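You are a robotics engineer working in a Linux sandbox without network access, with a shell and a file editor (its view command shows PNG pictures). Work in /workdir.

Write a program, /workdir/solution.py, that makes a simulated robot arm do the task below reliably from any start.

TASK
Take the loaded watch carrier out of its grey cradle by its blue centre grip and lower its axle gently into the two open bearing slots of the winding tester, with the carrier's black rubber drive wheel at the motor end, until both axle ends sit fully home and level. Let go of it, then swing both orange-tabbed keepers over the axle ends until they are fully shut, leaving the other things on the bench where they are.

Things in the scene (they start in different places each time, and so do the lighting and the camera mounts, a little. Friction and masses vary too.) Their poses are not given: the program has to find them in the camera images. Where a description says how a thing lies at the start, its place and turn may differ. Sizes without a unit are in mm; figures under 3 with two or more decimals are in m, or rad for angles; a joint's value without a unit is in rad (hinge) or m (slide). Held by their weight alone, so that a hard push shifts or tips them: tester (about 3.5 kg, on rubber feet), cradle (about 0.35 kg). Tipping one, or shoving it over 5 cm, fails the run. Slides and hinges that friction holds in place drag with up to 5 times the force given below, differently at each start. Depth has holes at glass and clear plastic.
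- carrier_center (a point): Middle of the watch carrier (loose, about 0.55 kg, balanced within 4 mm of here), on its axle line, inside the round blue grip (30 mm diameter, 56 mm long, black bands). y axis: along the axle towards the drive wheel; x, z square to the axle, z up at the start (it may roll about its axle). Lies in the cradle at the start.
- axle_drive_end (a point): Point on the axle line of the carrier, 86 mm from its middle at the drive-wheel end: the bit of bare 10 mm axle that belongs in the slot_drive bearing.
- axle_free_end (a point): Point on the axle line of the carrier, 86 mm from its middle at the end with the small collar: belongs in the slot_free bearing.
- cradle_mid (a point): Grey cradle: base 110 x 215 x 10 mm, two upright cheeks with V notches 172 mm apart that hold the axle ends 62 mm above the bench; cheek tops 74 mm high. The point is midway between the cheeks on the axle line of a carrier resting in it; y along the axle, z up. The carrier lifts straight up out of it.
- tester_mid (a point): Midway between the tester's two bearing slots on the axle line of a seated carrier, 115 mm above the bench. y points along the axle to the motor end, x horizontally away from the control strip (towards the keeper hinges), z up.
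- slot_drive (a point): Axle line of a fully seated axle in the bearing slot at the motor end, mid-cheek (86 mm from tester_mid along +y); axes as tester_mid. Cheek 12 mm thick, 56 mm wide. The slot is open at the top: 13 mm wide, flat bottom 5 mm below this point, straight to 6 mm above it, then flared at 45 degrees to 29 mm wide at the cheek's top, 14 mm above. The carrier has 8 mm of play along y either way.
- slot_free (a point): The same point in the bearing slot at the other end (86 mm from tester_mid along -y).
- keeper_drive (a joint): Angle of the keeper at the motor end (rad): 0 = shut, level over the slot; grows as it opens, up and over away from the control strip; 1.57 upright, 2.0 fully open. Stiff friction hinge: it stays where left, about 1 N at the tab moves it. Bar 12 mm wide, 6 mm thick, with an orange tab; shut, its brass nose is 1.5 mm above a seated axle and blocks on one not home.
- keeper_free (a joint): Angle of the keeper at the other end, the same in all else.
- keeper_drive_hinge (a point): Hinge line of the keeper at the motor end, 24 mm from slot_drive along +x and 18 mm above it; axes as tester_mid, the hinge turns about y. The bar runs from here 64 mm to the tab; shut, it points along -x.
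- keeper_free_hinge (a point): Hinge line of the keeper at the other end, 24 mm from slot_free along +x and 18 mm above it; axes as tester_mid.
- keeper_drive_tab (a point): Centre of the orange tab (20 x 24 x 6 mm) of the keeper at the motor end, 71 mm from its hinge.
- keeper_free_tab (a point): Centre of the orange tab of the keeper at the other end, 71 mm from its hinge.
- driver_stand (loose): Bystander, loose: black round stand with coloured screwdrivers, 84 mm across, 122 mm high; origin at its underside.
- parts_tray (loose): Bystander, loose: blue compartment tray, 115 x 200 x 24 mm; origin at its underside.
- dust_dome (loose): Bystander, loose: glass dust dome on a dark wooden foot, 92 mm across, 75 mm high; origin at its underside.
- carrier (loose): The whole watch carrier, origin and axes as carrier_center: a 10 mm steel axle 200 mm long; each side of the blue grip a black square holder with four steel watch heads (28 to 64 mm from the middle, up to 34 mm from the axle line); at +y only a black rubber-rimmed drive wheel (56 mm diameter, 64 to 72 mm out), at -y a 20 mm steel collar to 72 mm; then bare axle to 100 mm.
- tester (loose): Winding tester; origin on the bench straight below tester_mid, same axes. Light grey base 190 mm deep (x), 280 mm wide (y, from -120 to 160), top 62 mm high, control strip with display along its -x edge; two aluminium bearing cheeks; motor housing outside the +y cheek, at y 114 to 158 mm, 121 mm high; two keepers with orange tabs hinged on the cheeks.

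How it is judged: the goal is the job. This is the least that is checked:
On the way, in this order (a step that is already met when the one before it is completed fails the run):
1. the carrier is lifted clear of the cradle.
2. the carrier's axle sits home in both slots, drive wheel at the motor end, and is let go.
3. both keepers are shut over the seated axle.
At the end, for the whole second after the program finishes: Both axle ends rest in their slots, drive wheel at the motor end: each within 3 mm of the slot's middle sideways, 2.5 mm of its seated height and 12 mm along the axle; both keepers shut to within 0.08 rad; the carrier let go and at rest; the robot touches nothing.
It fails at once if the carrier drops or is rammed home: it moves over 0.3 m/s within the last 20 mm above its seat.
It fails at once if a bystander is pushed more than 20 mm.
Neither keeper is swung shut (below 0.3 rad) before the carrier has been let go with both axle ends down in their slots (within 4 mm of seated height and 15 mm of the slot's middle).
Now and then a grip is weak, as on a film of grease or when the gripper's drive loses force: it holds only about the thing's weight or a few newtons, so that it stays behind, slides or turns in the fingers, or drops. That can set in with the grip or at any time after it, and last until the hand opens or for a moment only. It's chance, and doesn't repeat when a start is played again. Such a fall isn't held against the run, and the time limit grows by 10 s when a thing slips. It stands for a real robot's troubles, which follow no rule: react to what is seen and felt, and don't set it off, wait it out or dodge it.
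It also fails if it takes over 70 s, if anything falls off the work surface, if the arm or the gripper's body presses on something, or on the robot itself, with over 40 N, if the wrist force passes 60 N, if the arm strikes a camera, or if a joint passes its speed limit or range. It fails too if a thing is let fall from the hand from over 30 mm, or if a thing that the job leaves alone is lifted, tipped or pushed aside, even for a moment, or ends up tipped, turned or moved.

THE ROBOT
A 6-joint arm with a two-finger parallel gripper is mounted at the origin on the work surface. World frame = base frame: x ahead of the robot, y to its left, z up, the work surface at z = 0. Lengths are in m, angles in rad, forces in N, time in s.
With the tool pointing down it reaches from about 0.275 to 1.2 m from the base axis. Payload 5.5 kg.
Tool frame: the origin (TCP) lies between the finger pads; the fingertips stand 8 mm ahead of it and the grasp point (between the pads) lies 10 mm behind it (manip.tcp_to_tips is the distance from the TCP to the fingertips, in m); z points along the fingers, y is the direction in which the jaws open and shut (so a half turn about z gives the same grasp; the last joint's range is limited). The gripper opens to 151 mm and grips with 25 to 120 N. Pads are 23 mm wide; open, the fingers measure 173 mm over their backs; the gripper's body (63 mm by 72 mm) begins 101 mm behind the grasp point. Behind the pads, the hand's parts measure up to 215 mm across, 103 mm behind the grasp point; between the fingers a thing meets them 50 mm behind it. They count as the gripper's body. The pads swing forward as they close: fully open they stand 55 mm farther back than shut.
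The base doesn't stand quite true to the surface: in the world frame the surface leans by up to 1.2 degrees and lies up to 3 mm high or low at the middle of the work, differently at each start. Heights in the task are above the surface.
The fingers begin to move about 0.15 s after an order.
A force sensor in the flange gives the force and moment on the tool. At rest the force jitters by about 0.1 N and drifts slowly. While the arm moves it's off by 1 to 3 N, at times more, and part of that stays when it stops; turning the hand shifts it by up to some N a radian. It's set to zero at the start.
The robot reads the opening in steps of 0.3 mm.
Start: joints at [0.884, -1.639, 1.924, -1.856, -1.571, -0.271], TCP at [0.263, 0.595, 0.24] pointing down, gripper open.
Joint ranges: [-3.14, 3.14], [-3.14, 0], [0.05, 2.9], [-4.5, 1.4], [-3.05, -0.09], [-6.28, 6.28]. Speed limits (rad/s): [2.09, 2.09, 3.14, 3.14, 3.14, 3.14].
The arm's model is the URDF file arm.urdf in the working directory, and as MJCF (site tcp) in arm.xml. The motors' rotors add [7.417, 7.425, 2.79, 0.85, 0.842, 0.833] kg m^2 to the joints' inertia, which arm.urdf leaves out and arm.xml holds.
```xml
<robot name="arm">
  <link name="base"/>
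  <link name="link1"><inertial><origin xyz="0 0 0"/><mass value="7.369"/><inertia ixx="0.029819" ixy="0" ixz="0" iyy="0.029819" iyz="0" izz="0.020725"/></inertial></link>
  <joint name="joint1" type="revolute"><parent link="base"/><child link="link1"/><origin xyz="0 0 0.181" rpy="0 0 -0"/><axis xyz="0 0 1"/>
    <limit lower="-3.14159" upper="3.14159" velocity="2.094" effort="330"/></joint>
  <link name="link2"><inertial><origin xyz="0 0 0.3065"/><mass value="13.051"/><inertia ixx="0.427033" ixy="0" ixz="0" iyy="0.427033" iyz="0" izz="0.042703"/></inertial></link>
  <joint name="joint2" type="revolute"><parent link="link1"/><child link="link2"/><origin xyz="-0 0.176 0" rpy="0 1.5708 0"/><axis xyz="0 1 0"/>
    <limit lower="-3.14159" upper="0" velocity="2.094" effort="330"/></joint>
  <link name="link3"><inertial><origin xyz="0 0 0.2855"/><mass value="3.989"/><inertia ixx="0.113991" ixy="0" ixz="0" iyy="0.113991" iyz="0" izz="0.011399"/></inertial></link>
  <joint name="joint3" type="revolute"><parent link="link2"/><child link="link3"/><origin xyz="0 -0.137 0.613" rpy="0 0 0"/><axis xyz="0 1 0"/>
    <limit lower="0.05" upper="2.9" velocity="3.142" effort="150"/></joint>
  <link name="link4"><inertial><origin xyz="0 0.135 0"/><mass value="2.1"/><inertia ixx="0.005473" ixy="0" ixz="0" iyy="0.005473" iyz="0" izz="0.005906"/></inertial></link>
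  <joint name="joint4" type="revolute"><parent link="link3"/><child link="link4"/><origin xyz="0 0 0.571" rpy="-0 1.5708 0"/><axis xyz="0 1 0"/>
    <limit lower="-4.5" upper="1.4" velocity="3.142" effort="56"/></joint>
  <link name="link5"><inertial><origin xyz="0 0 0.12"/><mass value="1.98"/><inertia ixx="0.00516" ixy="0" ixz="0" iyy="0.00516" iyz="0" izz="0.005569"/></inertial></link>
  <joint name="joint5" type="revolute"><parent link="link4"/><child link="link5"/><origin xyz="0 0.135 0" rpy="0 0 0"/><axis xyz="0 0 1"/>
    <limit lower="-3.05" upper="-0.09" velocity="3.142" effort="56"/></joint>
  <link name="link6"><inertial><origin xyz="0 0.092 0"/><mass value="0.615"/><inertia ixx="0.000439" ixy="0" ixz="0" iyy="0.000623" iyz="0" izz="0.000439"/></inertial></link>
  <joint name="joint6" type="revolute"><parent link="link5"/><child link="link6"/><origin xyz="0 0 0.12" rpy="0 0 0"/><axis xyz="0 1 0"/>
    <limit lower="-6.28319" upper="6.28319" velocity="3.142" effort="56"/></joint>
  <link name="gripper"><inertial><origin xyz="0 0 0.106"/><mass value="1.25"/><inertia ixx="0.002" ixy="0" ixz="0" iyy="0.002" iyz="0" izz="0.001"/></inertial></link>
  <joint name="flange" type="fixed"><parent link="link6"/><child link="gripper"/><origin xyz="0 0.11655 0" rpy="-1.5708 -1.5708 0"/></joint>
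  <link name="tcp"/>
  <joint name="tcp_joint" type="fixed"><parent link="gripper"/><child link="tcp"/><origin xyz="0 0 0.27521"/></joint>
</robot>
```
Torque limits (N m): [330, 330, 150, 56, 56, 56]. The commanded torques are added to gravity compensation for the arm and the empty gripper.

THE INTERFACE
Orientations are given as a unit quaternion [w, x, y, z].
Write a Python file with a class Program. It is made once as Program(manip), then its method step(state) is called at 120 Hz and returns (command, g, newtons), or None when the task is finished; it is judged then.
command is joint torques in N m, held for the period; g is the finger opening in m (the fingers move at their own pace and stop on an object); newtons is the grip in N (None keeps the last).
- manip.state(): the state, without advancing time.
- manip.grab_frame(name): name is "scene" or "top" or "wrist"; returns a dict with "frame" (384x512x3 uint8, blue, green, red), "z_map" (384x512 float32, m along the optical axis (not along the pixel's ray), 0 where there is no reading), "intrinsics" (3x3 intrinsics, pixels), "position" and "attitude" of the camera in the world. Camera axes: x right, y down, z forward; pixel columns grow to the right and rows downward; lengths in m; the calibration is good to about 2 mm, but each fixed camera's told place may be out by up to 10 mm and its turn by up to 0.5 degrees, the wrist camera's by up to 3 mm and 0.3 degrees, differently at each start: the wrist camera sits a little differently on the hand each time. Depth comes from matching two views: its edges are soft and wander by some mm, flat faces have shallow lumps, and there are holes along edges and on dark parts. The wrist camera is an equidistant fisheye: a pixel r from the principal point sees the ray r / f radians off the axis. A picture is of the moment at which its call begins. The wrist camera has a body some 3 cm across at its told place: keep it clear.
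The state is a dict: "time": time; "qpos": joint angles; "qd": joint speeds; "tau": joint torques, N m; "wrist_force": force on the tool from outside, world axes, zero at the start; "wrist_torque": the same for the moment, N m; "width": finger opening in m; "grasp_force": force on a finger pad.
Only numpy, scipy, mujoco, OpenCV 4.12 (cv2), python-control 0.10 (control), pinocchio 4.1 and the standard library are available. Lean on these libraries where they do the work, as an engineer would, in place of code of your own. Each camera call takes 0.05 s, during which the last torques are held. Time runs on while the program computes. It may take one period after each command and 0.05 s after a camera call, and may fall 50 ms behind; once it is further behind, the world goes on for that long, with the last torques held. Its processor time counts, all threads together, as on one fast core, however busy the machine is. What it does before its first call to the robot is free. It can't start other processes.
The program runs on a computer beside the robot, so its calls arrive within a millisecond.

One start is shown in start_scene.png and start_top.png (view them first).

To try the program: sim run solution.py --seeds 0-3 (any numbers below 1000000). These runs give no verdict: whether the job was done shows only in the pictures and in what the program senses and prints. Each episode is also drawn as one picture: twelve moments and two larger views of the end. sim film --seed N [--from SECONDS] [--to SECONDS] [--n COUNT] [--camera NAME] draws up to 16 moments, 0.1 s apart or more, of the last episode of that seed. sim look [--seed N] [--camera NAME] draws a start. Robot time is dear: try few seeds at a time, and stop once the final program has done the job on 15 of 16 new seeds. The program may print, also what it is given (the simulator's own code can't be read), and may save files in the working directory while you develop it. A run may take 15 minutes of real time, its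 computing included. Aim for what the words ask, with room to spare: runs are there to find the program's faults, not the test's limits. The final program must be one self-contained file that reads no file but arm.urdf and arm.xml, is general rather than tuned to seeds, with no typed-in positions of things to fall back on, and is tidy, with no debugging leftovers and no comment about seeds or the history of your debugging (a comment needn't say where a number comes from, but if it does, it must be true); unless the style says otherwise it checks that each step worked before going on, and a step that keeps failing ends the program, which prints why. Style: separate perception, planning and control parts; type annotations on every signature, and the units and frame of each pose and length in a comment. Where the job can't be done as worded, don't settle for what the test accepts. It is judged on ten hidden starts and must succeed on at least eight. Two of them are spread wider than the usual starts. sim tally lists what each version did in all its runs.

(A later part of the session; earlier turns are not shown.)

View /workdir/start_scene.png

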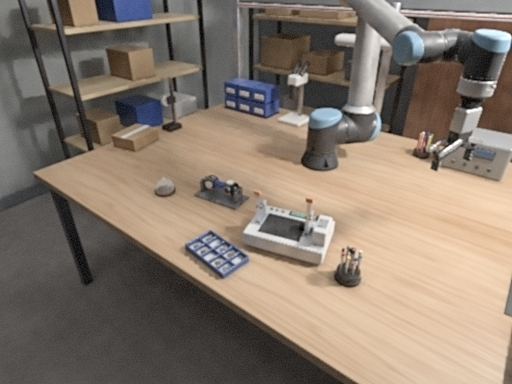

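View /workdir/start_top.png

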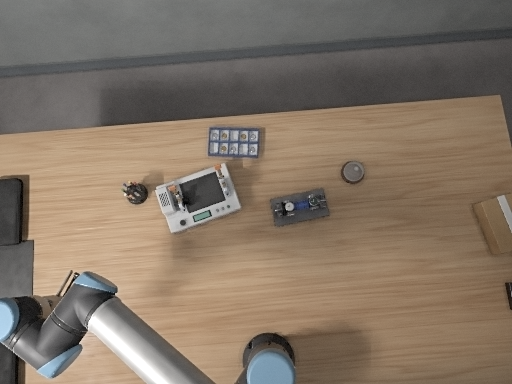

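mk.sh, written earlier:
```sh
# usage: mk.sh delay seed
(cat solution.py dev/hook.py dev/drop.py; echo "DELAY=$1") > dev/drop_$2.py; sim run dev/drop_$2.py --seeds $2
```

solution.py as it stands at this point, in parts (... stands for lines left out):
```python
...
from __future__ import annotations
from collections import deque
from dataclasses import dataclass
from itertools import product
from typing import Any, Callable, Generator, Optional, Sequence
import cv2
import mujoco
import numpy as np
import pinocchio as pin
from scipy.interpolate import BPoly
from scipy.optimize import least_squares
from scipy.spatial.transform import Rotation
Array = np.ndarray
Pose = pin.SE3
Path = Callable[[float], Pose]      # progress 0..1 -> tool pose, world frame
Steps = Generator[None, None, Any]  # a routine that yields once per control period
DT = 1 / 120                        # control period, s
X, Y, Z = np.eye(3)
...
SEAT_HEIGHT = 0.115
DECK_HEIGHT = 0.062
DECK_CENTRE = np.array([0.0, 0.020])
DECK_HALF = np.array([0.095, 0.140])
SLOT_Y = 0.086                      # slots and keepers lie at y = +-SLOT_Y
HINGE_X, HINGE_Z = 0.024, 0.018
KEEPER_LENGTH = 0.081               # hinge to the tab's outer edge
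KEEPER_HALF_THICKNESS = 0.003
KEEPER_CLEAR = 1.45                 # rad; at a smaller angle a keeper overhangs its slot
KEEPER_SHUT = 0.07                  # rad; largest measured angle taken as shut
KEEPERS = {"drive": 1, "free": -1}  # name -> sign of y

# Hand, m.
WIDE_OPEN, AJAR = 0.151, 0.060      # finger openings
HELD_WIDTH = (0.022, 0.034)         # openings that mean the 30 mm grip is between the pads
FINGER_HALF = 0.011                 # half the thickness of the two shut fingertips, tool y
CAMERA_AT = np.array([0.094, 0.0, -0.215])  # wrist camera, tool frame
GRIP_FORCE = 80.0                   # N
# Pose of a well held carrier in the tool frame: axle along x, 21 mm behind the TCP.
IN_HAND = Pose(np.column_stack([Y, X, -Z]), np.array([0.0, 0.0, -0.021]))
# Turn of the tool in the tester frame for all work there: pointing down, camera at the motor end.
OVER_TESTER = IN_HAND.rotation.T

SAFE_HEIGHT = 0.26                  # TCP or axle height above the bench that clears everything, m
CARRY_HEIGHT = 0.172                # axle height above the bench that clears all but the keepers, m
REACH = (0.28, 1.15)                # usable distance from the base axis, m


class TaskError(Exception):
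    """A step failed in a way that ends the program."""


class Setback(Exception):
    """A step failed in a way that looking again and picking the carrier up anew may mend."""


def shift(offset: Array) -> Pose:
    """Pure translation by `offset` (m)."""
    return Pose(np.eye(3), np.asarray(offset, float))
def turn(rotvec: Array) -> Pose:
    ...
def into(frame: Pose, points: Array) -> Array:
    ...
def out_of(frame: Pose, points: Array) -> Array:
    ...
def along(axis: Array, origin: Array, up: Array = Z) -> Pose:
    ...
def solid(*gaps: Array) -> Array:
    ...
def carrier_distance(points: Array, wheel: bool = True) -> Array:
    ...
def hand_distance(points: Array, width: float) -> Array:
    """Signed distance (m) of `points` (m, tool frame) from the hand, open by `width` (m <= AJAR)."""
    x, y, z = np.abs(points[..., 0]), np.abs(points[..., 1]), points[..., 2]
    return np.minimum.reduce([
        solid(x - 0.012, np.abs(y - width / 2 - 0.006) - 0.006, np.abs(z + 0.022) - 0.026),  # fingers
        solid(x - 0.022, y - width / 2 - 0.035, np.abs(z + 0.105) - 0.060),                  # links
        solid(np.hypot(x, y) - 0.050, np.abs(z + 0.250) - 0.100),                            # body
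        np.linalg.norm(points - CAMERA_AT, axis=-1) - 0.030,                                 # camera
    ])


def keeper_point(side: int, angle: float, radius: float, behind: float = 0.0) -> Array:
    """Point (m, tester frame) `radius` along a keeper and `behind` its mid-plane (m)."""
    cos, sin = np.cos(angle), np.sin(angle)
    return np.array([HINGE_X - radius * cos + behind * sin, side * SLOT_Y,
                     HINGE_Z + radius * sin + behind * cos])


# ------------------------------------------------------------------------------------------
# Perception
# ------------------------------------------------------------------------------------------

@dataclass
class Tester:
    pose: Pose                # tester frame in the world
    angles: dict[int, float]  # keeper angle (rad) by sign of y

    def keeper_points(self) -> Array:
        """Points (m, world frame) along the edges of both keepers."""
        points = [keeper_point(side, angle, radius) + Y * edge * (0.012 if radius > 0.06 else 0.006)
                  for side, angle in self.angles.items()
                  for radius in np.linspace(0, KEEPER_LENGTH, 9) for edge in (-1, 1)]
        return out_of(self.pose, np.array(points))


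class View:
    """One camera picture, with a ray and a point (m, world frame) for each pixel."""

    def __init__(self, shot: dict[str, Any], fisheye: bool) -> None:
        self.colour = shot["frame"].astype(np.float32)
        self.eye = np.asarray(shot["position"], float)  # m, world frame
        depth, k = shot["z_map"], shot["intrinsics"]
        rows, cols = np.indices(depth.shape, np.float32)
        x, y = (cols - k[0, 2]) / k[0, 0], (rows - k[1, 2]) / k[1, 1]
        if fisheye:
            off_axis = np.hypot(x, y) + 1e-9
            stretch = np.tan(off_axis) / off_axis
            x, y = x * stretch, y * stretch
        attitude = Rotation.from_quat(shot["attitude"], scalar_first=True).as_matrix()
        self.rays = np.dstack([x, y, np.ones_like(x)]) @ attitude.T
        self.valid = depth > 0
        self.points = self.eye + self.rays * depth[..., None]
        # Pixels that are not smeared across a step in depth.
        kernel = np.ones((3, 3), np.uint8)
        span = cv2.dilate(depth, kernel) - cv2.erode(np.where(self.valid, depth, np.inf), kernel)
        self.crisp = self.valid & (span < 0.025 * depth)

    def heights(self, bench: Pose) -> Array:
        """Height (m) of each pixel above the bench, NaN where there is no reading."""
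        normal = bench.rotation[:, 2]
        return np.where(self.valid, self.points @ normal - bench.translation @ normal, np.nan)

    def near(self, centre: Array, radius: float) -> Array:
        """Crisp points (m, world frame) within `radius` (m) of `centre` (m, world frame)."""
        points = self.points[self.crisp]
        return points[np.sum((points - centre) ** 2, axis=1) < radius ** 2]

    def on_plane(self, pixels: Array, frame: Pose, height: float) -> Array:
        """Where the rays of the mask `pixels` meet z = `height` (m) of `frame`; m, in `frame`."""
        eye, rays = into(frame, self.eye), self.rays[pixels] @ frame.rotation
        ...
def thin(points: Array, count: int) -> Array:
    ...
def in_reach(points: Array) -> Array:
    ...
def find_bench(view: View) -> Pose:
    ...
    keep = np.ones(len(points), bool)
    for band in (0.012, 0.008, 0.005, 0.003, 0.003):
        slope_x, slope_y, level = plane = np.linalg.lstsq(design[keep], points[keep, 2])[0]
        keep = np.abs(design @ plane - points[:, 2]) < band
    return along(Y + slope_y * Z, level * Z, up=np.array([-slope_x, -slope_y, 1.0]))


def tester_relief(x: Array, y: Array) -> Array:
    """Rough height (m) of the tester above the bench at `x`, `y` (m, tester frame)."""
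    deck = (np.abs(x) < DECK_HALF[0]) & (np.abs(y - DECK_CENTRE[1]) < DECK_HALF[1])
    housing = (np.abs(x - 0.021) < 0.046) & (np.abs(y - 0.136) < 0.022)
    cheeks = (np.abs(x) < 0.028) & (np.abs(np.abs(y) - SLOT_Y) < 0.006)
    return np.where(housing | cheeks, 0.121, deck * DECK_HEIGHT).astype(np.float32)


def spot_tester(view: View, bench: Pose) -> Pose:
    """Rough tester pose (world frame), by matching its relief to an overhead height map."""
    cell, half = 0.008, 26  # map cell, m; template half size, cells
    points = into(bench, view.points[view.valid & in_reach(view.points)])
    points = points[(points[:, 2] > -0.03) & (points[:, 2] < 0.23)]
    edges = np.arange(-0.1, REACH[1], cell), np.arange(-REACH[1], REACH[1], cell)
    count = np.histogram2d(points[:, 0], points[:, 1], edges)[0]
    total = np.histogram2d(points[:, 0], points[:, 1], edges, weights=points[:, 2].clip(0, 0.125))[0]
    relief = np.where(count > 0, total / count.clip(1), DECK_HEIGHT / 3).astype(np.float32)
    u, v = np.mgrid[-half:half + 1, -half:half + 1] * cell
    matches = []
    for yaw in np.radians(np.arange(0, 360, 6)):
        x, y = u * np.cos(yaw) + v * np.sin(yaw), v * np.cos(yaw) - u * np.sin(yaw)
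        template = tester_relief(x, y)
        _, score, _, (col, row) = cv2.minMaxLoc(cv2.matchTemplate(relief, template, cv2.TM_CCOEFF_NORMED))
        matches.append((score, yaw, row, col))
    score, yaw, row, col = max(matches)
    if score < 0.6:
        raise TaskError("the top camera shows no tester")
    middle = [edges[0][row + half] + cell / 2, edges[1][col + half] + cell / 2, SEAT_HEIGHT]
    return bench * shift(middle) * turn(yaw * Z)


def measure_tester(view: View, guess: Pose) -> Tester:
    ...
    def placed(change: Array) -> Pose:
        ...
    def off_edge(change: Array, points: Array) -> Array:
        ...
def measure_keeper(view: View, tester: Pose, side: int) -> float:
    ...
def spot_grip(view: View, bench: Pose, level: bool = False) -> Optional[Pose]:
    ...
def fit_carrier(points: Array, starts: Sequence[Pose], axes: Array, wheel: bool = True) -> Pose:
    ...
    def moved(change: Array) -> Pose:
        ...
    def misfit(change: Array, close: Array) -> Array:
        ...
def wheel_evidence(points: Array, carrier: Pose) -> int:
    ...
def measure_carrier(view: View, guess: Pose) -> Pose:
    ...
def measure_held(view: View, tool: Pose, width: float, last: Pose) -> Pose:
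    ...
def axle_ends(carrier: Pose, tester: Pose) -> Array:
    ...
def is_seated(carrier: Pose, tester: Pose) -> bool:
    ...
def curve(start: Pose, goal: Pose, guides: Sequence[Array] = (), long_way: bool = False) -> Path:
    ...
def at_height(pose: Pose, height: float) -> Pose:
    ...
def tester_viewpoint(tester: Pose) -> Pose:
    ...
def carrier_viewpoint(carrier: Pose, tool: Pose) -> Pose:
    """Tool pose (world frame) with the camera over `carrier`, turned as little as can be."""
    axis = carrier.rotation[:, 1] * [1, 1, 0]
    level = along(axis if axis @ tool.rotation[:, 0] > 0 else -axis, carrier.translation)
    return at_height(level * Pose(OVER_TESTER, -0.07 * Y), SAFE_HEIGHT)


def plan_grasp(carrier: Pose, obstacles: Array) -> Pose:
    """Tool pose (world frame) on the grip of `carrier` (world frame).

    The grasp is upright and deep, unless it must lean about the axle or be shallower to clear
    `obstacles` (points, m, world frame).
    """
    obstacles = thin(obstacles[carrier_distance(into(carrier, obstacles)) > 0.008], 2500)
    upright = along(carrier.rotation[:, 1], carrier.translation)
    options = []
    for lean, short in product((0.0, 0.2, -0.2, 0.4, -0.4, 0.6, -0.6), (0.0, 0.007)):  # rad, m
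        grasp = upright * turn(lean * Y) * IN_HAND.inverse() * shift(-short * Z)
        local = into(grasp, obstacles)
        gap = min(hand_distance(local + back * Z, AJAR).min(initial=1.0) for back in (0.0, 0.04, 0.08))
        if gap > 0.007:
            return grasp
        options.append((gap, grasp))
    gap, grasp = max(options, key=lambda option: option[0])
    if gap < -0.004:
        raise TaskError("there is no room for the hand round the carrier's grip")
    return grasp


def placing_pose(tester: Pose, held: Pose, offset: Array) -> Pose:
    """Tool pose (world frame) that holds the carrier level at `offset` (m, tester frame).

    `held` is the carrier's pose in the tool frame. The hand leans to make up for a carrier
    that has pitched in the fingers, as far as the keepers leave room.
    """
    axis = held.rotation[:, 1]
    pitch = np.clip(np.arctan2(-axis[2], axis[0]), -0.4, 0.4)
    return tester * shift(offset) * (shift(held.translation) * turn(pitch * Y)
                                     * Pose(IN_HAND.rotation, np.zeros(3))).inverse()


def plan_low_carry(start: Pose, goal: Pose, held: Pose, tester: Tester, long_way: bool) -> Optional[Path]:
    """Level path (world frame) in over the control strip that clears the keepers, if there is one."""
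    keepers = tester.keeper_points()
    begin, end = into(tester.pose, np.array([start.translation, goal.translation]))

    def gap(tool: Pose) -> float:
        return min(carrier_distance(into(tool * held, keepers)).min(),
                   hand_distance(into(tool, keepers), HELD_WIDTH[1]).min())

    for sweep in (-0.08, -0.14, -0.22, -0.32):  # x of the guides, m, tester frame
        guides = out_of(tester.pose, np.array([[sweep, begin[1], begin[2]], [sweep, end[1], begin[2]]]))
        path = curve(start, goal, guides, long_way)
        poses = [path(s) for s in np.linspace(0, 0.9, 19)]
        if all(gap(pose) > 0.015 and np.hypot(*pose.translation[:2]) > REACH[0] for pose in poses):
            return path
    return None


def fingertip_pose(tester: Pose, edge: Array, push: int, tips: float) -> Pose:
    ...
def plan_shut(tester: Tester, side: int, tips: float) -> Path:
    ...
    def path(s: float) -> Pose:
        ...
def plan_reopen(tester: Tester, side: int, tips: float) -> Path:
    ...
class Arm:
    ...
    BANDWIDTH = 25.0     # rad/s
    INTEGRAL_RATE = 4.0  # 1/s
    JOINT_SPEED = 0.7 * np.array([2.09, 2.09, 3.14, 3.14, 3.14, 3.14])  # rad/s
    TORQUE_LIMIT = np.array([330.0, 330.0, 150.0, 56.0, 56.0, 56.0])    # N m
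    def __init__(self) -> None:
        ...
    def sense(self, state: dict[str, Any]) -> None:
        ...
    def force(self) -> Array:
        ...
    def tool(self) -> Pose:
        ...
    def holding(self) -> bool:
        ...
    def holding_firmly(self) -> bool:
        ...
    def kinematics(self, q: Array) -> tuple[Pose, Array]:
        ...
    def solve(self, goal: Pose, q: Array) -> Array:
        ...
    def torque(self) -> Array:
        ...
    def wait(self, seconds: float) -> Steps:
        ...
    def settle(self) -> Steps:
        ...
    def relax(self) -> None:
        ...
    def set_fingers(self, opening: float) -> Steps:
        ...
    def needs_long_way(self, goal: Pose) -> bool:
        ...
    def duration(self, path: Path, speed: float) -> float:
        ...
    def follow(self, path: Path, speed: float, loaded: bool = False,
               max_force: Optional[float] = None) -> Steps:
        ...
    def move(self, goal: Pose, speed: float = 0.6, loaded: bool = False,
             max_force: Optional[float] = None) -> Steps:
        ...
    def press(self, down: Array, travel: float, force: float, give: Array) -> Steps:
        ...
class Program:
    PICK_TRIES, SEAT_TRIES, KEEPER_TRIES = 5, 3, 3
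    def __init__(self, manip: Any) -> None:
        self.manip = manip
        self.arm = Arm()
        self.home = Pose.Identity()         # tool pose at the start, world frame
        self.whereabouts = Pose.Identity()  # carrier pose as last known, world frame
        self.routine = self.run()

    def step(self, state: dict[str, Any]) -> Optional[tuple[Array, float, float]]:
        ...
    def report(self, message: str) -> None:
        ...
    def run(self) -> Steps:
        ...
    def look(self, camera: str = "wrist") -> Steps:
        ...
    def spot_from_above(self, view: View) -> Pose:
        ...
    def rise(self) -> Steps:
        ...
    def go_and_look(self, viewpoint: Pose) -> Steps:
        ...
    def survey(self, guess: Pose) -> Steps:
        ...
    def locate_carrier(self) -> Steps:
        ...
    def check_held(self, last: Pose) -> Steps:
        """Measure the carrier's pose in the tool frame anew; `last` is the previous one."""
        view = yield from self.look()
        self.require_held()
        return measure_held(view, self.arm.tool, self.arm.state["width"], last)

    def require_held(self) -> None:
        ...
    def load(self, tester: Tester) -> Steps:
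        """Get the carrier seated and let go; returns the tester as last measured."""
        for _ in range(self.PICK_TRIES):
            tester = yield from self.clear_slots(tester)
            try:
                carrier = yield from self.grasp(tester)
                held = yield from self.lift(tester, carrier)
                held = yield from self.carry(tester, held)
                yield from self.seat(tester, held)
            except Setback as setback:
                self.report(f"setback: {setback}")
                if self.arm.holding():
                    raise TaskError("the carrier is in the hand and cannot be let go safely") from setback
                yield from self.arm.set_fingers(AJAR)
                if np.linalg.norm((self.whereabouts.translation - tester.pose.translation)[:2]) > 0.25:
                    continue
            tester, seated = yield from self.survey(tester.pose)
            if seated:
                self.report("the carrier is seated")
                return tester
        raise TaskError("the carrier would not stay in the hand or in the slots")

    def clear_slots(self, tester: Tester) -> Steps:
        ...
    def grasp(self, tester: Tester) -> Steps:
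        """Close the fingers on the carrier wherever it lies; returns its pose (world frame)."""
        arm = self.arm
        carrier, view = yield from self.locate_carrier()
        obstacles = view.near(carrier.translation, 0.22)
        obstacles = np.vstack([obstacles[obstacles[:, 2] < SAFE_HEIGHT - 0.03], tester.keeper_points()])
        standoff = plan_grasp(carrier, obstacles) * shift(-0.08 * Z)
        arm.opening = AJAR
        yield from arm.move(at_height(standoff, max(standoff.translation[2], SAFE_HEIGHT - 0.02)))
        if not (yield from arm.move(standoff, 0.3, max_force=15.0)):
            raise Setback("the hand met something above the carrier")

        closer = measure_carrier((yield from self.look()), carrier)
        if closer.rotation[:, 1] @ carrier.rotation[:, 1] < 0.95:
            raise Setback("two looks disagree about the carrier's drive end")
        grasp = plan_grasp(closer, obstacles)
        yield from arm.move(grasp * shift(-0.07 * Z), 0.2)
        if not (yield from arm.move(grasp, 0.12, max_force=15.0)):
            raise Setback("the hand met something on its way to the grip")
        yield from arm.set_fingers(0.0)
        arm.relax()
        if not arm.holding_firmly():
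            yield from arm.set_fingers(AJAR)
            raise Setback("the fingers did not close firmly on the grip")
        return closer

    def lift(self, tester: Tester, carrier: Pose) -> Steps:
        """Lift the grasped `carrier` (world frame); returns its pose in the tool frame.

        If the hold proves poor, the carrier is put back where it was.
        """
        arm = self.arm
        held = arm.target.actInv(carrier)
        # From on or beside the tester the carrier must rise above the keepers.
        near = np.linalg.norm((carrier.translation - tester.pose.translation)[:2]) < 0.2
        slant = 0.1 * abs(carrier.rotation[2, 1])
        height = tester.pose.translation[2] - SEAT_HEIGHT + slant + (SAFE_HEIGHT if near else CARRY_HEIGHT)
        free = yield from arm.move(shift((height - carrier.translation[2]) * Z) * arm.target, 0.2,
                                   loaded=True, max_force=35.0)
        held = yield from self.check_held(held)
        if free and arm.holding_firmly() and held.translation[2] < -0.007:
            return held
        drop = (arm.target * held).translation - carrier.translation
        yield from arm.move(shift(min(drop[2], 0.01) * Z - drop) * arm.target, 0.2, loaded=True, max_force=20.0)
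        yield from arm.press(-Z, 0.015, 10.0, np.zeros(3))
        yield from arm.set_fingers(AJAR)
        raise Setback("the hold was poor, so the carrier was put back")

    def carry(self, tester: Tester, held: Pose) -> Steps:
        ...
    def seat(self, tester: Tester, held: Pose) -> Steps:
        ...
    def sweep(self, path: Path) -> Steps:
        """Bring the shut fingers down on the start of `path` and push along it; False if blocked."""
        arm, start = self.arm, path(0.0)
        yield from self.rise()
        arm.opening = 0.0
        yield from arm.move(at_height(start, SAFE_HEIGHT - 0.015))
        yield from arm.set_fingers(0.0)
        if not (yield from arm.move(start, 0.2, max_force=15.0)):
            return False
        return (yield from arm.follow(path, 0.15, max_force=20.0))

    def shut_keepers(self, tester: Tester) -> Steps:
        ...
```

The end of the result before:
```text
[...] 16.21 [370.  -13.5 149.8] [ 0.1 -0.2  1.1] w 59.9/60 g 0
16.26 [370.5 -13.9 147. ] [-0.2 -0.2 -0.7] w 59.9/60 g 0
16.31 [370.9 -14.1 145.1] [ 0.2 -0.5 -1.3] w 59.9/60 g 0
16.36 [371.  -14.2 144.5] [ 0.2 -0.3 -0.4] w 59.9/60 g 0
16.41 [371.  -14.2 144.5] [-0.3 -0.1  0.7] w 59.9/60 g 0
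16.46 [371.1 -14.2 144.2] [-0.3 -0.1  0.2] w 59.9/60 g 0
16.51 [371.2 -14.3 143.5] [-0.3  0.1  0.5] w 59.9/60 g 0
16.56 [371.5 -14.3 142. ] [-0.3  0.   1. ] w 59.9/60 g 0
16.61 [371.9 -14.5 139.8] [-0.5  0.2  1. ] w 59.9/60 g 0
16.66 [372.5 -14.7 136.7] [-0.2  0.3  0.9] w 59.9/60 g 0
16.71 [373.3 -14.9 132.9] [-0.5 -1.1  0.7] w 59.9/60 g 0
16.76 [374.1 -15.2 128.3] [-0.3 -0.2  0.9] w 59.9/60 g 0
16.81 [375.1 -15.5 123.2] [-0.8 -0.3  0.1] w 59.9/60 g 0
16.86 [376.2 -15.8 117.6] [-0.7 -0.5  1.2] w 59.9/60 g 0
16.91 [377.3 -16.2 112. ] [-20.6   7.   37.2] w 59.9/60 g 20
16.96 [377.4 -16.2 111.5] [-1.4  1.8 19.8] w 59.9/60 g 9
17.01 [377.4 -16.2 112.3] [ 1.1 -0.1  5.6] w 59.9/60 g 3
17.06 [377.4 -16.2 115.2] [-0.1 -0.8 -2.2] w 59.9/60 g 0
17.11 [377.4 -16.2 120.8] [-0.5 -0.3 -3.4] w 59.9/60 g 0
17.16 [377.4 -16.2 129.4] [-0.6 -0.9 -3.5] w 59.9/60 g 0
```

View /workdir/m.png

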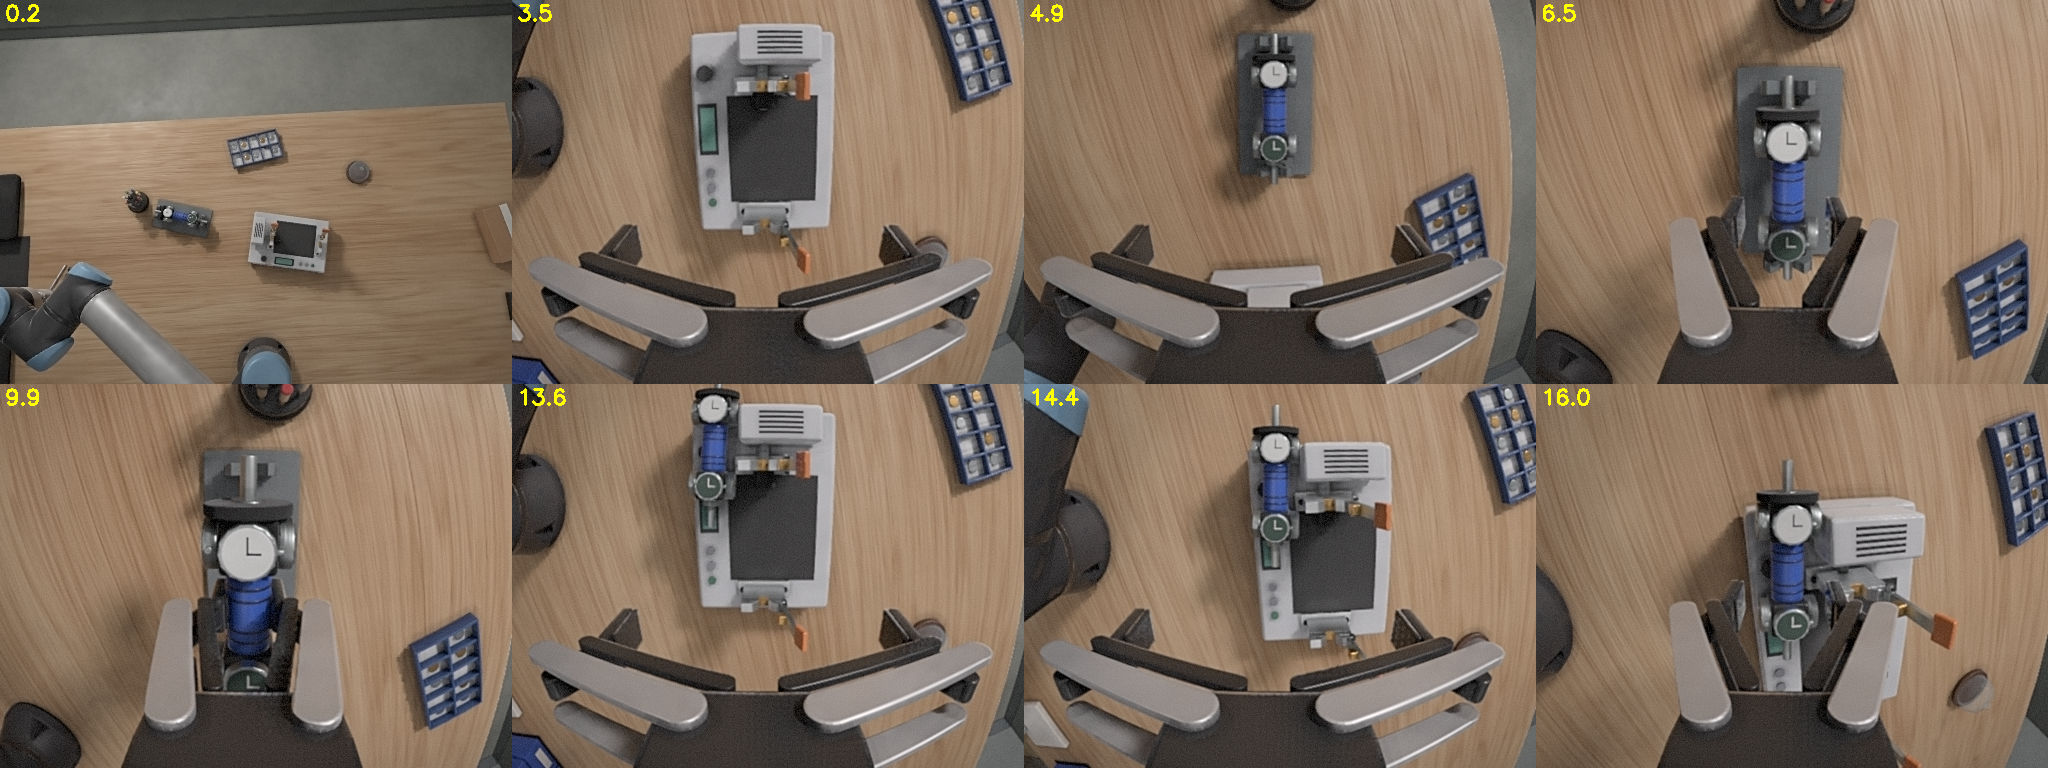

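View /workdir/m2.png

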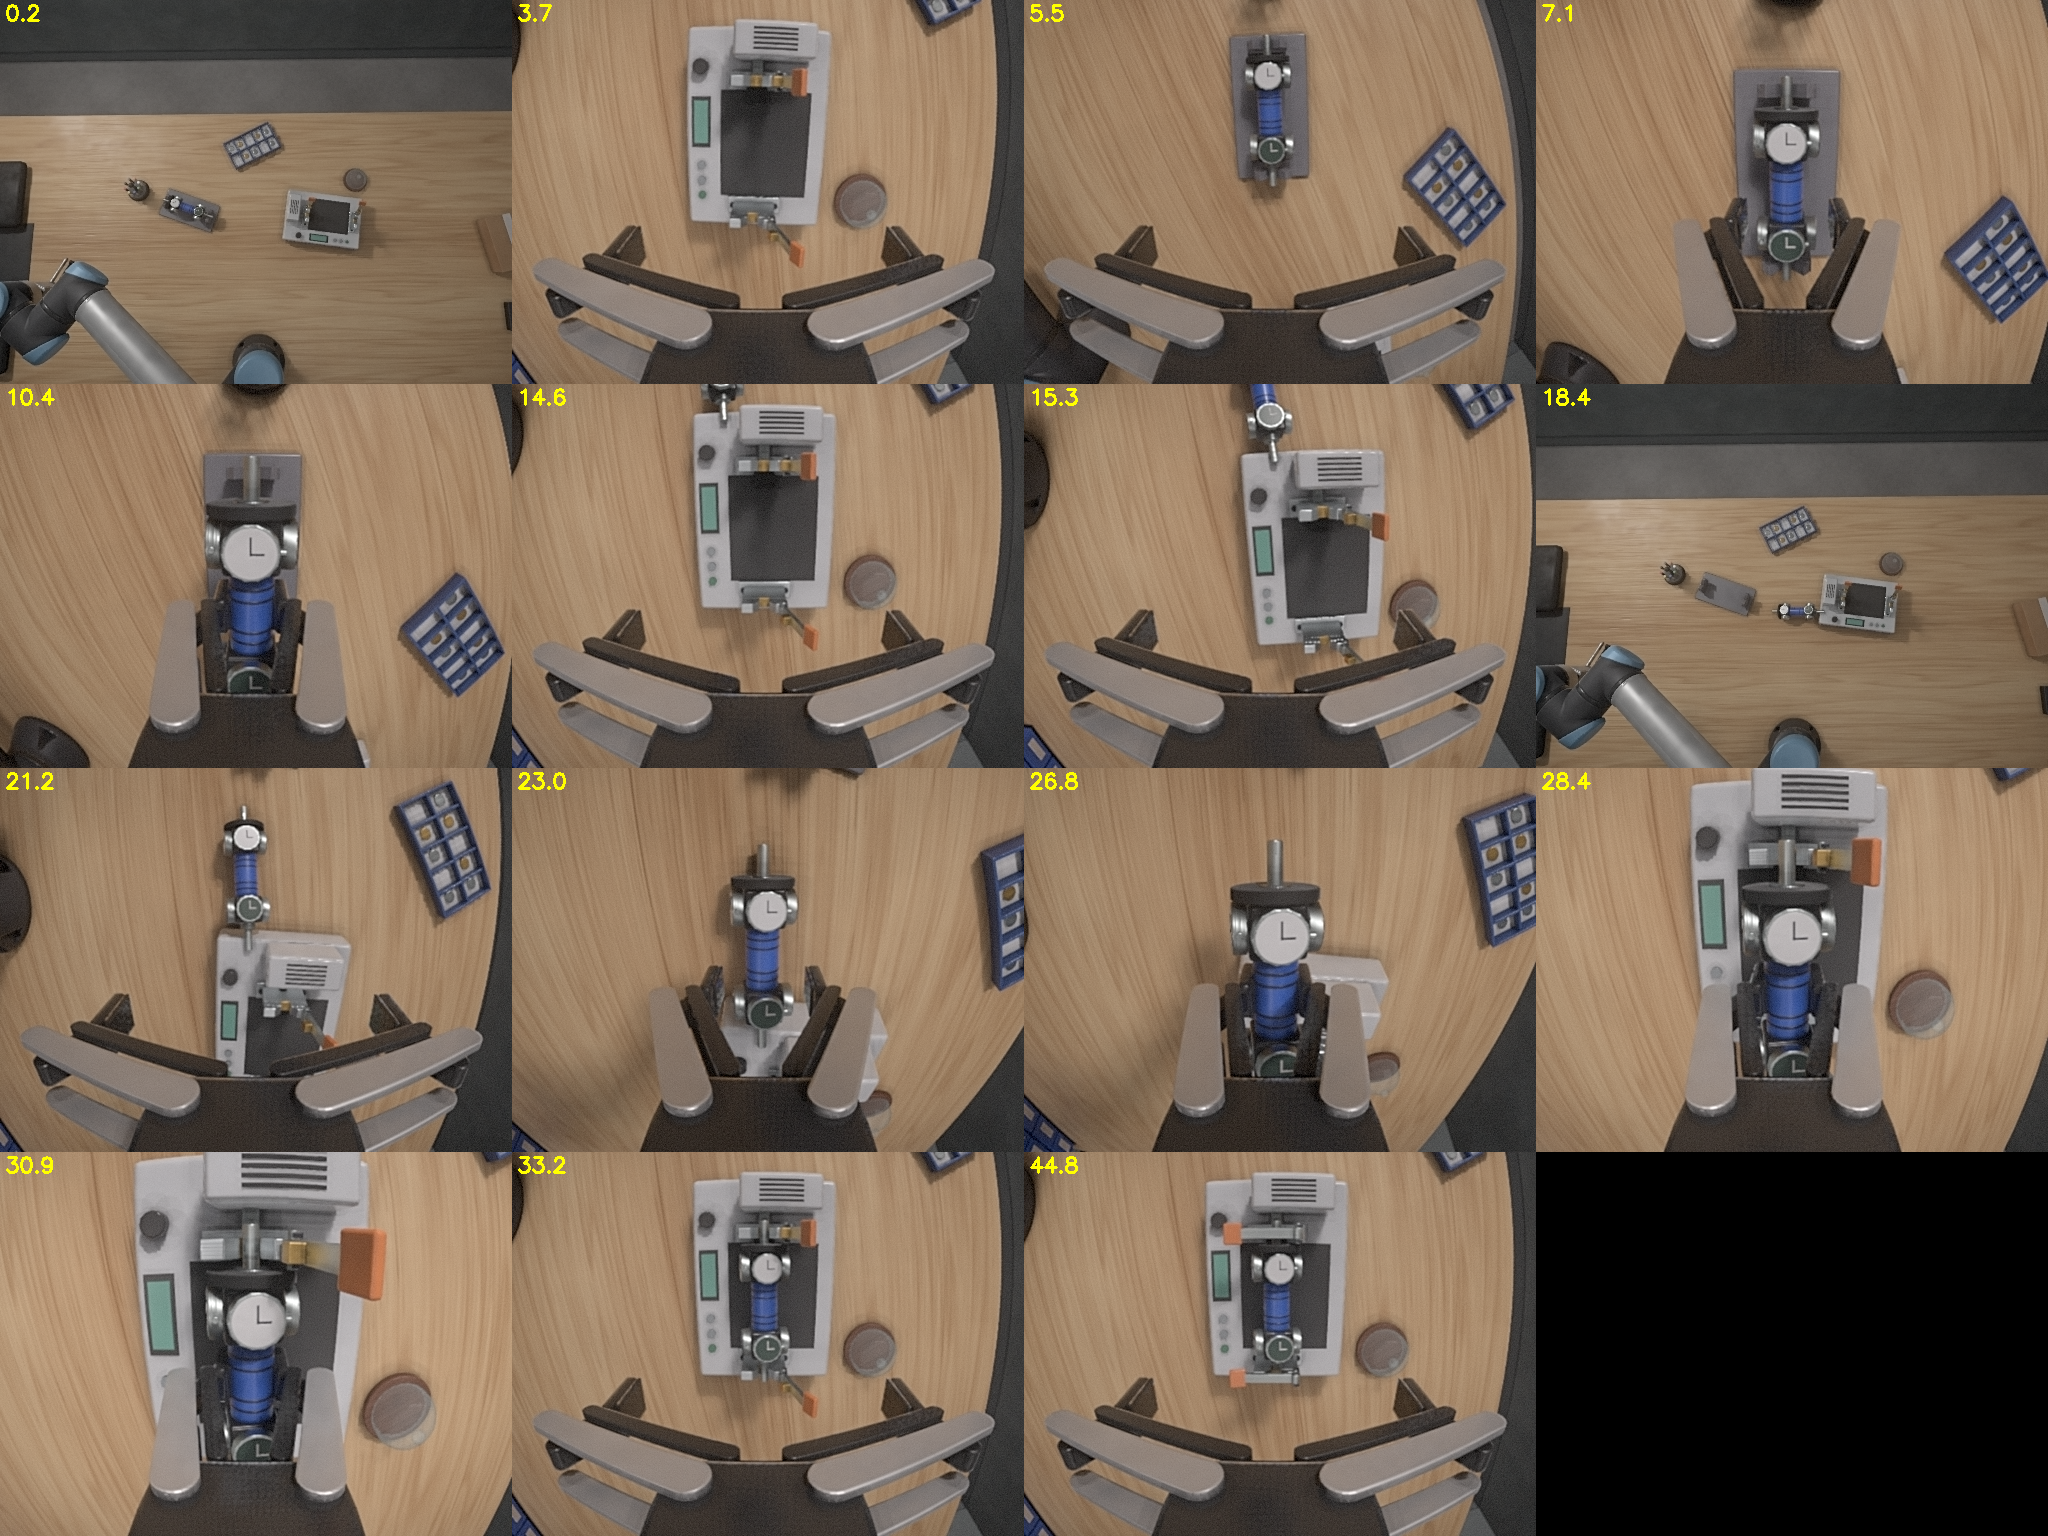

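```bash
cd /workdir; python - <<'E'
s=open('solution.py').read()
def rep(a,b):
    global s
    assert s.count(a)==1,a
    s=s.replace(a,b)
def between(a,b,c):
    global s
    i=s.index(a);j=s.index(b,i);s=s[:i]+c+s[j:]
rep("class Setback(Exception):","class Setback(TaskError):")
rep('''        solid(x - 0.012, np.abs(y - width / 2 - 0.006) - 0.006, np.abs(z + 0.022) - 0.026),  # fingers
        solid(x - 0.022, y - width / 2 - 0.035, np.abs(z + 0.105) - 0.060),                  # links
        solid(np.hypot(x, y) - 0.050, np.abs(z + 0.250) - 0.100),                            # body
        np.linalg.norm(points - CAMERA_AT, axis=-1) - 0.030,                                 # camera
''','''        solid(x - 0.012, np.abs(out - 0.0055) - 0.0055, np.abs(z + 0.022) - 0.026),  # fingers
        solid(x - 0.014, np.abs(out - 0.011) - 0.011, np.abs(z + 0.045) - 0.012),    # knuckles
        solid(x - 0.022, out - 0.034, np.abs(z + 0.105) - 0.055),                    # links
        solid(np.hypot(x, y) - 0.050, np.abs(z + 0.250) - 0.100),                    # body
        np.linalg.norm(points - CAMERA_AT, axis=-1) - 0.030,                         # camera
''')
rep('''points[..., 2]
    return np.minimum.reduce([''','''points[..., 2]
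    out = y - width / 2
    return np.minimum.reduce([''')
between("def tester_relief","def spot_tester","")
rep('''def keeper_point(side''','''def tester_relief(x: Array, y: Array) -> Array:
    """Height (m) of the tester above the bench at `x`, `y` (m, tester frame), keepers aside."""
    deck = (np.abs(x) < DECK_HALF[0]) & (np.abs(y - DECK_CENTRE[1]) < DECK_HALF[1])
    housing = (np.abs(x - 0.021) < 0.046) & (np.abs(y - 0.136) < 0.022)
    cheeks = (np.abs(x) < 0.028) & (np.abs(np.abs(y) - SLOT_Y) < 0.006)
    return np.select([cheeks, housing, deck], [0.129, 0.121, DECK_HEIGHT]).astype(np.float32)


def keeper_point(side''')
rep('''        return out_of(self.pose, np.array(points))
''','''        return out_of(self.pose, np.array(points))

    def edge_points(self) -> Array:
        """Points (m, world frame) on the upper edges of the body, which depth pictures round off."""
        x, y = np.mgrid[-0.1:0.1:0.002, -0.125:0.165:0.002]
        relief = tester_relief(x, y)
        edge = relief > cv2.erode(relief, np.ones((3, 3), np.uint8))
        return out_of(self.pose, np.column_stack([x[edge], y[edge], relief[edge] - SEAT_HEIGHT]))
''')
between("def plan_grasp","def placing_pose",'''@dataclass
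class Grasp:
    pose: Pose      # tool pose, world frame
    opening: float  # finger opening on the way in, m
    gap: float      # least clearance on the way in, m

    def resembles(self, other: Grasp) -> bool:
        change = self.pose.actInv(other.pose)
        return bool(np.linalg.norm(change.translation) < 0.008
                    and np.linalg.norm(pin.log3(change.rotation)) < 0.1)


def plan_grasp(carrier: Pose, seen: Array, tester: Tester, blocked: Sequence[Grasp]) -> Grasp:
    """Grasp on the grip of `carrier` (world frame), unlike those that were `blocked` before.

    It is upright, deep and central, unless it must differ to clear the tester or the points
    `seen` (m, world frame).
    """
    offset = seen - carrier.translation
    seen = seen[(offset[:, 2] > -0.035) & (seen[:, 2] < SAFE_HEIGHT - 0.03)]
    seen = thin(seen[carrier_distance(into(carrier, seen)) > 0.008], 1500)
    obstacles = np.vstack([seen, tester.edge_points(), tester.keeper_points()])
    upright = along(carrier.rotation[:, 1], carrier.translation)
    options = []
    for slide, opening, lean, short in product(  # m, m, rad, m
            (0.0, 0.011, -0.011), (AJAR, 0.040), (0.0, 0.25, -0.25, 0.5, -0.5), (0.0, 0.007, 0.012)):
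        pose = upright * shift(slide * Y) * turn(lean * Y) * IN_HAND.inverse() * shift(-short * Z)
        local = into(pose, obstacles)
        gap = min(hand_distance(local + back * Z, opening).min() for back in (0.0, 0.04, 0.08))
        grasp = Grasp(pose, opening, min(gap, (opening - 0.030) / 2))
        if any(grasp.resembles(other) for other in blocked):
            continue
        if gap > ROOMY:
            return grasp
        options.append(grasp)
    best = max(options, key=lambda option: option.gap)
    if best.gap < -0.003:
        raise TaskError("there is no room for the hand round the carrier's grip")
    return best


''')
rep('''REACH = (0.28''','''ROOMY = 0.007                       # clearance that lets the hand approach briskly, m
REACH = (0.28''')
rep('''    """Level path (world frame) in over the control strip that clears the keepers, if there is one."""''','''    """Level path (world frame) that clears the keepers, if there is one.

    It runs in front of the tester and turns in over the control strip in line with the slots,
    so that a carrier that drops lands where the hand can get at it.
    """''')
rep('''(-0.08, -0.14, -0.22, -0.32):  # x of the guides, m, tester frame
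        guides = out_of(tester.pose, np.array([[sweep, begin[1], begin[2]], [sweep, end[1], begin[2]]]))
''','''(-0.18, -0.14, -0.10, -0.06, -0.26):  # x of the guides, m, tester frame
        guides = out_of(tester.pose, np.array([[sweep, y, begin[2]] for y in (begin[1], end[1], end[1])]))
''')
between("        obstacles = view.near(carrier.translation, 0.22)","        yield from arm.set_fingers(0.0)\n        arm.relax()",'''        seen = view.near(carrier.translation, 0.2)
        standoff = plan_grasp(carrier, seen, tester, self.blocked).pose * shift(-0.085 * Z)
        arm.opening = AJAR
        yield from arm.move(at_height(standoff, max(standoff.translation[2], SAFE_HEIGHT - 0.02)))
        if not (yield from arm.move(standoff, 0.3, max_force=15.0)):
            raise Setback("the hand met something above the carrier")

        closer = measure_carrier((yield from self.look()), carrier)
        if closer.rotation[:, 1] @ carrier.rotation[:, 1] < 0.95:
            raise Setback("two looks disagree about the carrier's drive end")
        grasp = plan_grasp(closer, seen, tester, self.blocked)
        goal = grasp.pose * shift(-self.camera_bias * Y)
        arm.opening = grasp.opening
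        yield from arm.move(goal * shift(-0.075 * Z), 0.2)
        if not (yield from arm.move(goal, 0.12 if grasp.gap > ROOMY else 0.05, max_force=12.0)):
            self.blocked.append(grasp)
            yield from arm.move(goal * shift(-0.085 * Z), 0.15)
            raise Setback("the hand met something on its way to the grip")
''')
rep('''        self.routine = self.run()''','''        self.blocked: list[Grasp] = []      # grasps on the way to which the hand met something
        self.camera_bias = 0.0              # wrist camera's error along the tool's y, m
        self.routine = self.run()''')
rep('''        return measure_held(view, self.arm.tool, self.arm.state["width"], last)
''','''        held = measure_held(view, self.arm.tool, self.arm.state["width"], last)
        self.camera_bias = held.translation[1]  # the jaws centre the grip, so this is truly zero
        return held
''')
# open only as far as the place allows
rep('''        if not arm.holding_firmly():
            yield from arm.set_fingers(AJAR)
''','''        if not arm.holding_firmly():
            yield from arm.set_fingers(SNUG)
''')
rep('''        yield from arm.set_fingers(AJAR)
        raise Setback("the hold''','''        yield from arm.set_fingers(SNUG)
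        raise Setback("the hold''')
rep("yield from self.arm.set_fingers(AJAR)","yield from self.arm.set_fingers(SNUG)")
rep("WIDE_OPEN, AJAR = 0.151, 0.060      # finger openings","WIDE_OPEN, AJAR, SNUG = 0.151, 0.060, 0.040  # finger openings")
rep("(AJAR, 0.040)","(AJAR, SNUG)")
rep("held.translation[2] < -0.007:","held.translation[2] < -0.004:")
open('solution.py','w').write(s)
E
cat > dev/t2.py <<'E'
import sys,time,pickle;sys.path.insert(0,'/workdir')
from solution import *
fr,log=pickle.load(open('data/run_18100.pkl','rb'))
v=View(fr[0],False);T=measure_tester(View(fr[5],True),spot_tester(v,find_bench(v)))
v=View(fr[6],True);c=measure_carrier(v,spot_grip(v,find_bench(v)));bl=[]
print(into(T.pose,c.translation))
for i in range(3):
    t=time.process_time();g=plan_grasp(c,v.near(c.translation,.2),T,bl);bl.append(g);print(g.opening,g.gap,g.pose.rotation[:,2],g.pose.actInv(c).translation,time.process_time()-t)
E
OMP_NUM_THREADS=1 python dev/t2.py;  sh dev/mk.sh 1.2 12; sh dev/mk.sh 1.55 14; sh dev/mk.sh 2.1 15;  sh dev/mk.sh 3.0 16
```

```text
[-0.06071981  0.10796203 -0.02545875]
0.06 0.00035292414378667973 [ 0.23743622 -0.0699917  -0.96887832] [-3.40168432e-18 -1.04083409e-17 -9.00000000e-03] 0.06263411200000002
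0.06 -8.524028895397565e-05 [ 0.23743622 -0.0699917  -0.96887832] [-1.10000000e-02 -1.56125113e-17 -9.00000000e-03] 0.06296945199999993
0.04 -0.001257561851787643 [ 0.46221646 -0.12751079 -0.87755168] [-1.100000e-02 -1.994932e-17 -1.400000e-02] 0.06319088299999998
seed 12: ran (39.19 s, 0.28 s of it while the program computed)
  peaks (forces smoothed over 0.04 s; joint_speed as a share of its limit): {'wrist_N': 15.65, 'joint_speed': 0.69}
  printed:
      3.5 s  measure_tester [ 420.8 -134.6  116.7] yaw 78.9 el -0.5 keepers 1.728 1.798
      4.9 s  measure_carrier [540.6 277.5  60.8] yaw 74.8 el -0.4 wheel 126/1
      6.5 s  measure_carrier [541.1 276.7  61.1] yaw 74.6 el -0.5 wheel 400/0
     10.0 s  measure_held [  0.4  -0.9 -20.3] yaw -0.0 el -0.0 Fz -6.4 grip 81 w 26.8
     10.0 s  plan_low_carry True
     11.7 s  setback: the carrier slipped out of the fingers
     13.8 s  measure_carrier [318.3  96.7  25.8] yaw 79.8 el -0.3 wheel 123/1
     15.5 s  measure_carrier [319.   96.9  26. ] yaw 80.1 el -0.4 wheel 377/0
     19.3 s  measure_held [  0.1  -0.8 -13.2] yaw 0.0 el 0.1 Fz -6.5 grip 81 w 26.2
     19.3 s  plan_low_carry True
     21.5 s  measure_held [  0.2  -0.9 -13.2] yaw 0.0 el 0.0 Fz -6.5 grip 81 w 26.2
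     23.9 s  press True moved [  0.8  -0.7 -19.8] F [-0.5  1.1 12.9]
     24.1 s  measure_held [  0.3  -0.9 -13.2] yaw 0.0 el 0.1 Fz 2.1 grip 83 w 26.2
     24.1 s  is_seated True [ 0.8 -0.4  0.2  0.8 -0.4  0.4]
     26.3 s  measure_tester [ 421.1 -134.1  116.7] yaw 78.9 el -0.5 keepers 1.724 1.796
     26.3 s  measure_carrier [ 420.7 -134.9  116.7] yaw 78.5 el -0.5 wheel 199/0
     26.3 s  is_seated True [ 0.3 -0.8 -0.  -0.7 -0.8  0.2]
     26.3 s  the carrier is seated
     30.7 s  press True moved [-0.2 -0.1 -8.5] F [-9.3  3.5 12.6]
     35.6 s  press True moved [-0.  -0.3 -8.6] F [-5.5  3.9 12.4]
     37.7 s  measure_tester [ 421.  -133.9  116.7] yaw 79.0 el -0.5 keepers 0.029 0.025
     37.7 s  measure_carrier [ 420.8 -135.   116.8] yaw 78.9 el -0.5 wheel 204/0
     37.7 s  is_seated True [ 0.2 -1.1  0.1 -0.1 -1.1  0.2]
     37.7 s  done: the carrier is seated and both keepers are shut
    log 21116
seed 12 drawn, picture: /workdir/pics/film_21_12.png
1 run
seed 14: ran (39.2 s, 0.28 s of it while the program computed)
  peaks (forces smoothed over 0.04 s; joint_speed as a share of its limit): {'wrist_N': 16.58, 'joint_speed': 0.69}
  printed:
      3.1 s  measure_tester [ 489.7 -120.2  112.7] yaw 102.4 el -0.5 keepers 1.923 1.790
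      4.5 s  measure_carrier [653.5 240.4  58.6] yaw 98.9 el -0.4 wheel 155/0
      6.1 s  measure_carrier [654.  240.1  59.4] yaw 98.7 el -0.4 wheel 439/0
      9.6 s  measure_held [ -0.2  -0.1 -21. ] yaw 0.0 el 0.1 Fz -6.2 grip 81 w 27.1
      9.6 s  plan_low_carry True
     11.6 s  setback: the carrier slipped out of the fingers
     13.4 s  measure_carrier [422.3 132.1  23.1] yaw 102.4 el -0.1 wheel 132/1
     15.2 s  measure_carrier [423.1 131.3  24. ] yaw 102.1 el -0.2 wheel 414/0
     19.0 s  measure_held [  0.3   0.  -13.7] yaw -0.0 el 0.1 Fz -6.8 grip 81 w 26.5
     19.0 s  plan_low_carry True
     21.7 s  measure_held [  0.3   0.1 -13.8] yaw -0.0 el 0.1 Fz -6.9 grip 81 w 26.5
     24.0 s  press True moved [  0.8  -0.6 -18.3] F [-1.4  0.6 13.3]
     24.2 s  measure_held [  0.3  -0.  -13.7] yaw -0.0 el 0.1 Fz 1.7 grip 82 w 26.5
     24.2 s  is_seated True [ 0.5 -0.6  1.7  0.5 -0.6  1.8]
     26.4 s  measure_tester [ 490.1 -120.3  112.8] yaw 102.6 el -0.5 keepers 1.921 1.787
     26.4 s  measure_carrier [ 489.5 -120.8  113.5] yaw 102.1 el -0.6 wheel 226/0
     26.4 s  is_seated True [-0.  -0.4  0.5 -1.4 -0.4  0.8]
     26.4 s  the carrier is seated
     30.9 s  press True moved [-0.  -0.2 -5.3] F [-5.7  1.4 12.6]
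     35.6 s  press True moved [-0.  -0.4 -5.4] F [-5.8  1.5 12.6]
     37.7 s  measure_tester [ 489.9 -120.9  112.7] yaw 102.5 el -0.5 keepers 0.038 0.033
     37.7 s  measure_carrier [ 489.3 -120.9  113.5] yaw 101.9 el -0.6 wheel 234/0
     37.7 s  is_seated True [ 0.4  0.2  0.6 -1.5  0.2  0.8]
     37.7 s  done: the carrier is seated and both keepers are shut
    log 22197
seed 14 drawn, picture: /workdir/pics/film_22_14.png
1 run
seed 15: ran (20.19 s, 0.05 s of it while the program computed)
  peaks (forces smoothed over 0.04 s; joint_speed as a share of its limit): {'wrist_N': 14.73, 'joint_speed': 0.63}
  printed:
      2.5 s  measure_tester [494.2 125.8 116.1] yaw 74.3 el 0.6 keepers 1.989 1.631
      4.2 s  measure_carrier [ 561.8 -308.    55.9] yaw 83.4 el 0.3 wheel 150/0
      5.9 s  measure_carrier [ 562.4 -306.6   56.3] yaw 84.0 el 0.6 wheel 424/0
      9.4 s  measure_held [  0.8  -3.1 -20.1] yaw 0.0 el 0.1 Fz -5.6 grip 81 w 26.8
      9.4 s  plan_low_carry True
     12.0 s  setback: the carrier slipped out of the fingers
     14.1 s  measure_tester [494.1 125.8 116.1] yaw 74.4 el 0.6 keepers 1.988 1.625
     18.8 s  giving up: the top camera shows no carrier
    log 23461
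seed 15 drawn, picture: /workdir/pics/film_23_15.png
1 run
seed 16: ran (42.53 s, 0.24 s of it while the program computed)
  peaks (forces smoothed over 0.04 s; joint_speed as a share of its limit): {'wrist_N': 15.92, 'joint_speed': 0.69}
  printed:
      3.2 s  measure_tester [442.8 -99.  120.6] yaw 85.0 el -0.6 keepers 1.909 1.993
      4.5 s  measure_carrier [579.8 219.5  64. ] yaw 104.2 el -0.6 wheel 126/0
      6.1 s  measure_carrier [579.8 219.1  64.3] yaw 104.3 el -0.5 wheel 410/1
      9.6 s  measure_held [  0.3  -0.7 -20.5] yaw -0.0 el 0.2 Fz -5.2 grip 81 w 26.8
      9.6 s  plan_low_carry True
     13.1 s  setback: the carrier slipped out of the fingers
     15.2 s  measure_tester [442.7 -99.3 120.6] yaw 85.0 el -0.6 keepers 1.914 1.999
     16.0 s  measure_carrier [ 391.  -104.6   95.5] yaw 91.3 el -0.5 wheel 184/8
     17.4 s  measure_carrier [ 391.1 -105.    95.7] yaw 91.2 el -0.4 wheel 378/87
     21.5 s  measure_held [-0.1 -0.9 -8.3] yaw 0.0 el 0.1 Fz -5.5 grip 82 w 25.3
     21.5 s  plan_low_carry True
     24.5 s  measure_held [ 0.1 -0.9 -8.2] yaw 0.0 el 0.1 Fz -4.8 grip 82 w 25.3
     26.8 s  press True moved [  0.5  -0.6 -19.9] F [-0.9  1.7 12.5]
     27.1 s  measure_held [ 0.1 -0.9 -8.3] yaw 0.0 el 0.2 Fz 4.2 grip 83 w 25.3
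     27.1 s  is_seated True [ 0.6 -0.3  0.   0.7 -0.3  0.4]
     29.3 s  measure_tester [443.1 -98.8 120.6] yaw 85.0 el -0.6 keepers 1.910 1.996
     29.3 s  measure_carrier [443.5 -99.6 120.6] yaw 85.3 el -0.7 wheel 230/0
     29.3 s  is_seated True [ 0.  -0.8 -0.2  0.9 -0.8  0.1]
     29.3 s  the carrier is seated
     33.8 s  press True moved [-0.3 -0.1 -8.3] F [-9.2  2.4 12.7]
     38.9 s  press True moved [ 0.1 -0.3 -8.9] F [-4.1  4.  12.6]
     41.0 s  measure_tester [ 442.8 -100.3  120.7] yaw 84.9 el -0.6 keepers 0.029 0.023
     41.0 s  measure_carrier [443.5 -99.7 120.7] yaw 85.6 el -0.8 wheel 233/0
     41.0 s  is_seated True [-0.5  0.6 -0.2  1.7  0.6  0.3]
     41.0 s  done: the carrier is seated and both keepers are shut
    log 24517
seed 16 drawn, picture: /workdir/pics/film_24_16.png
1 run
```

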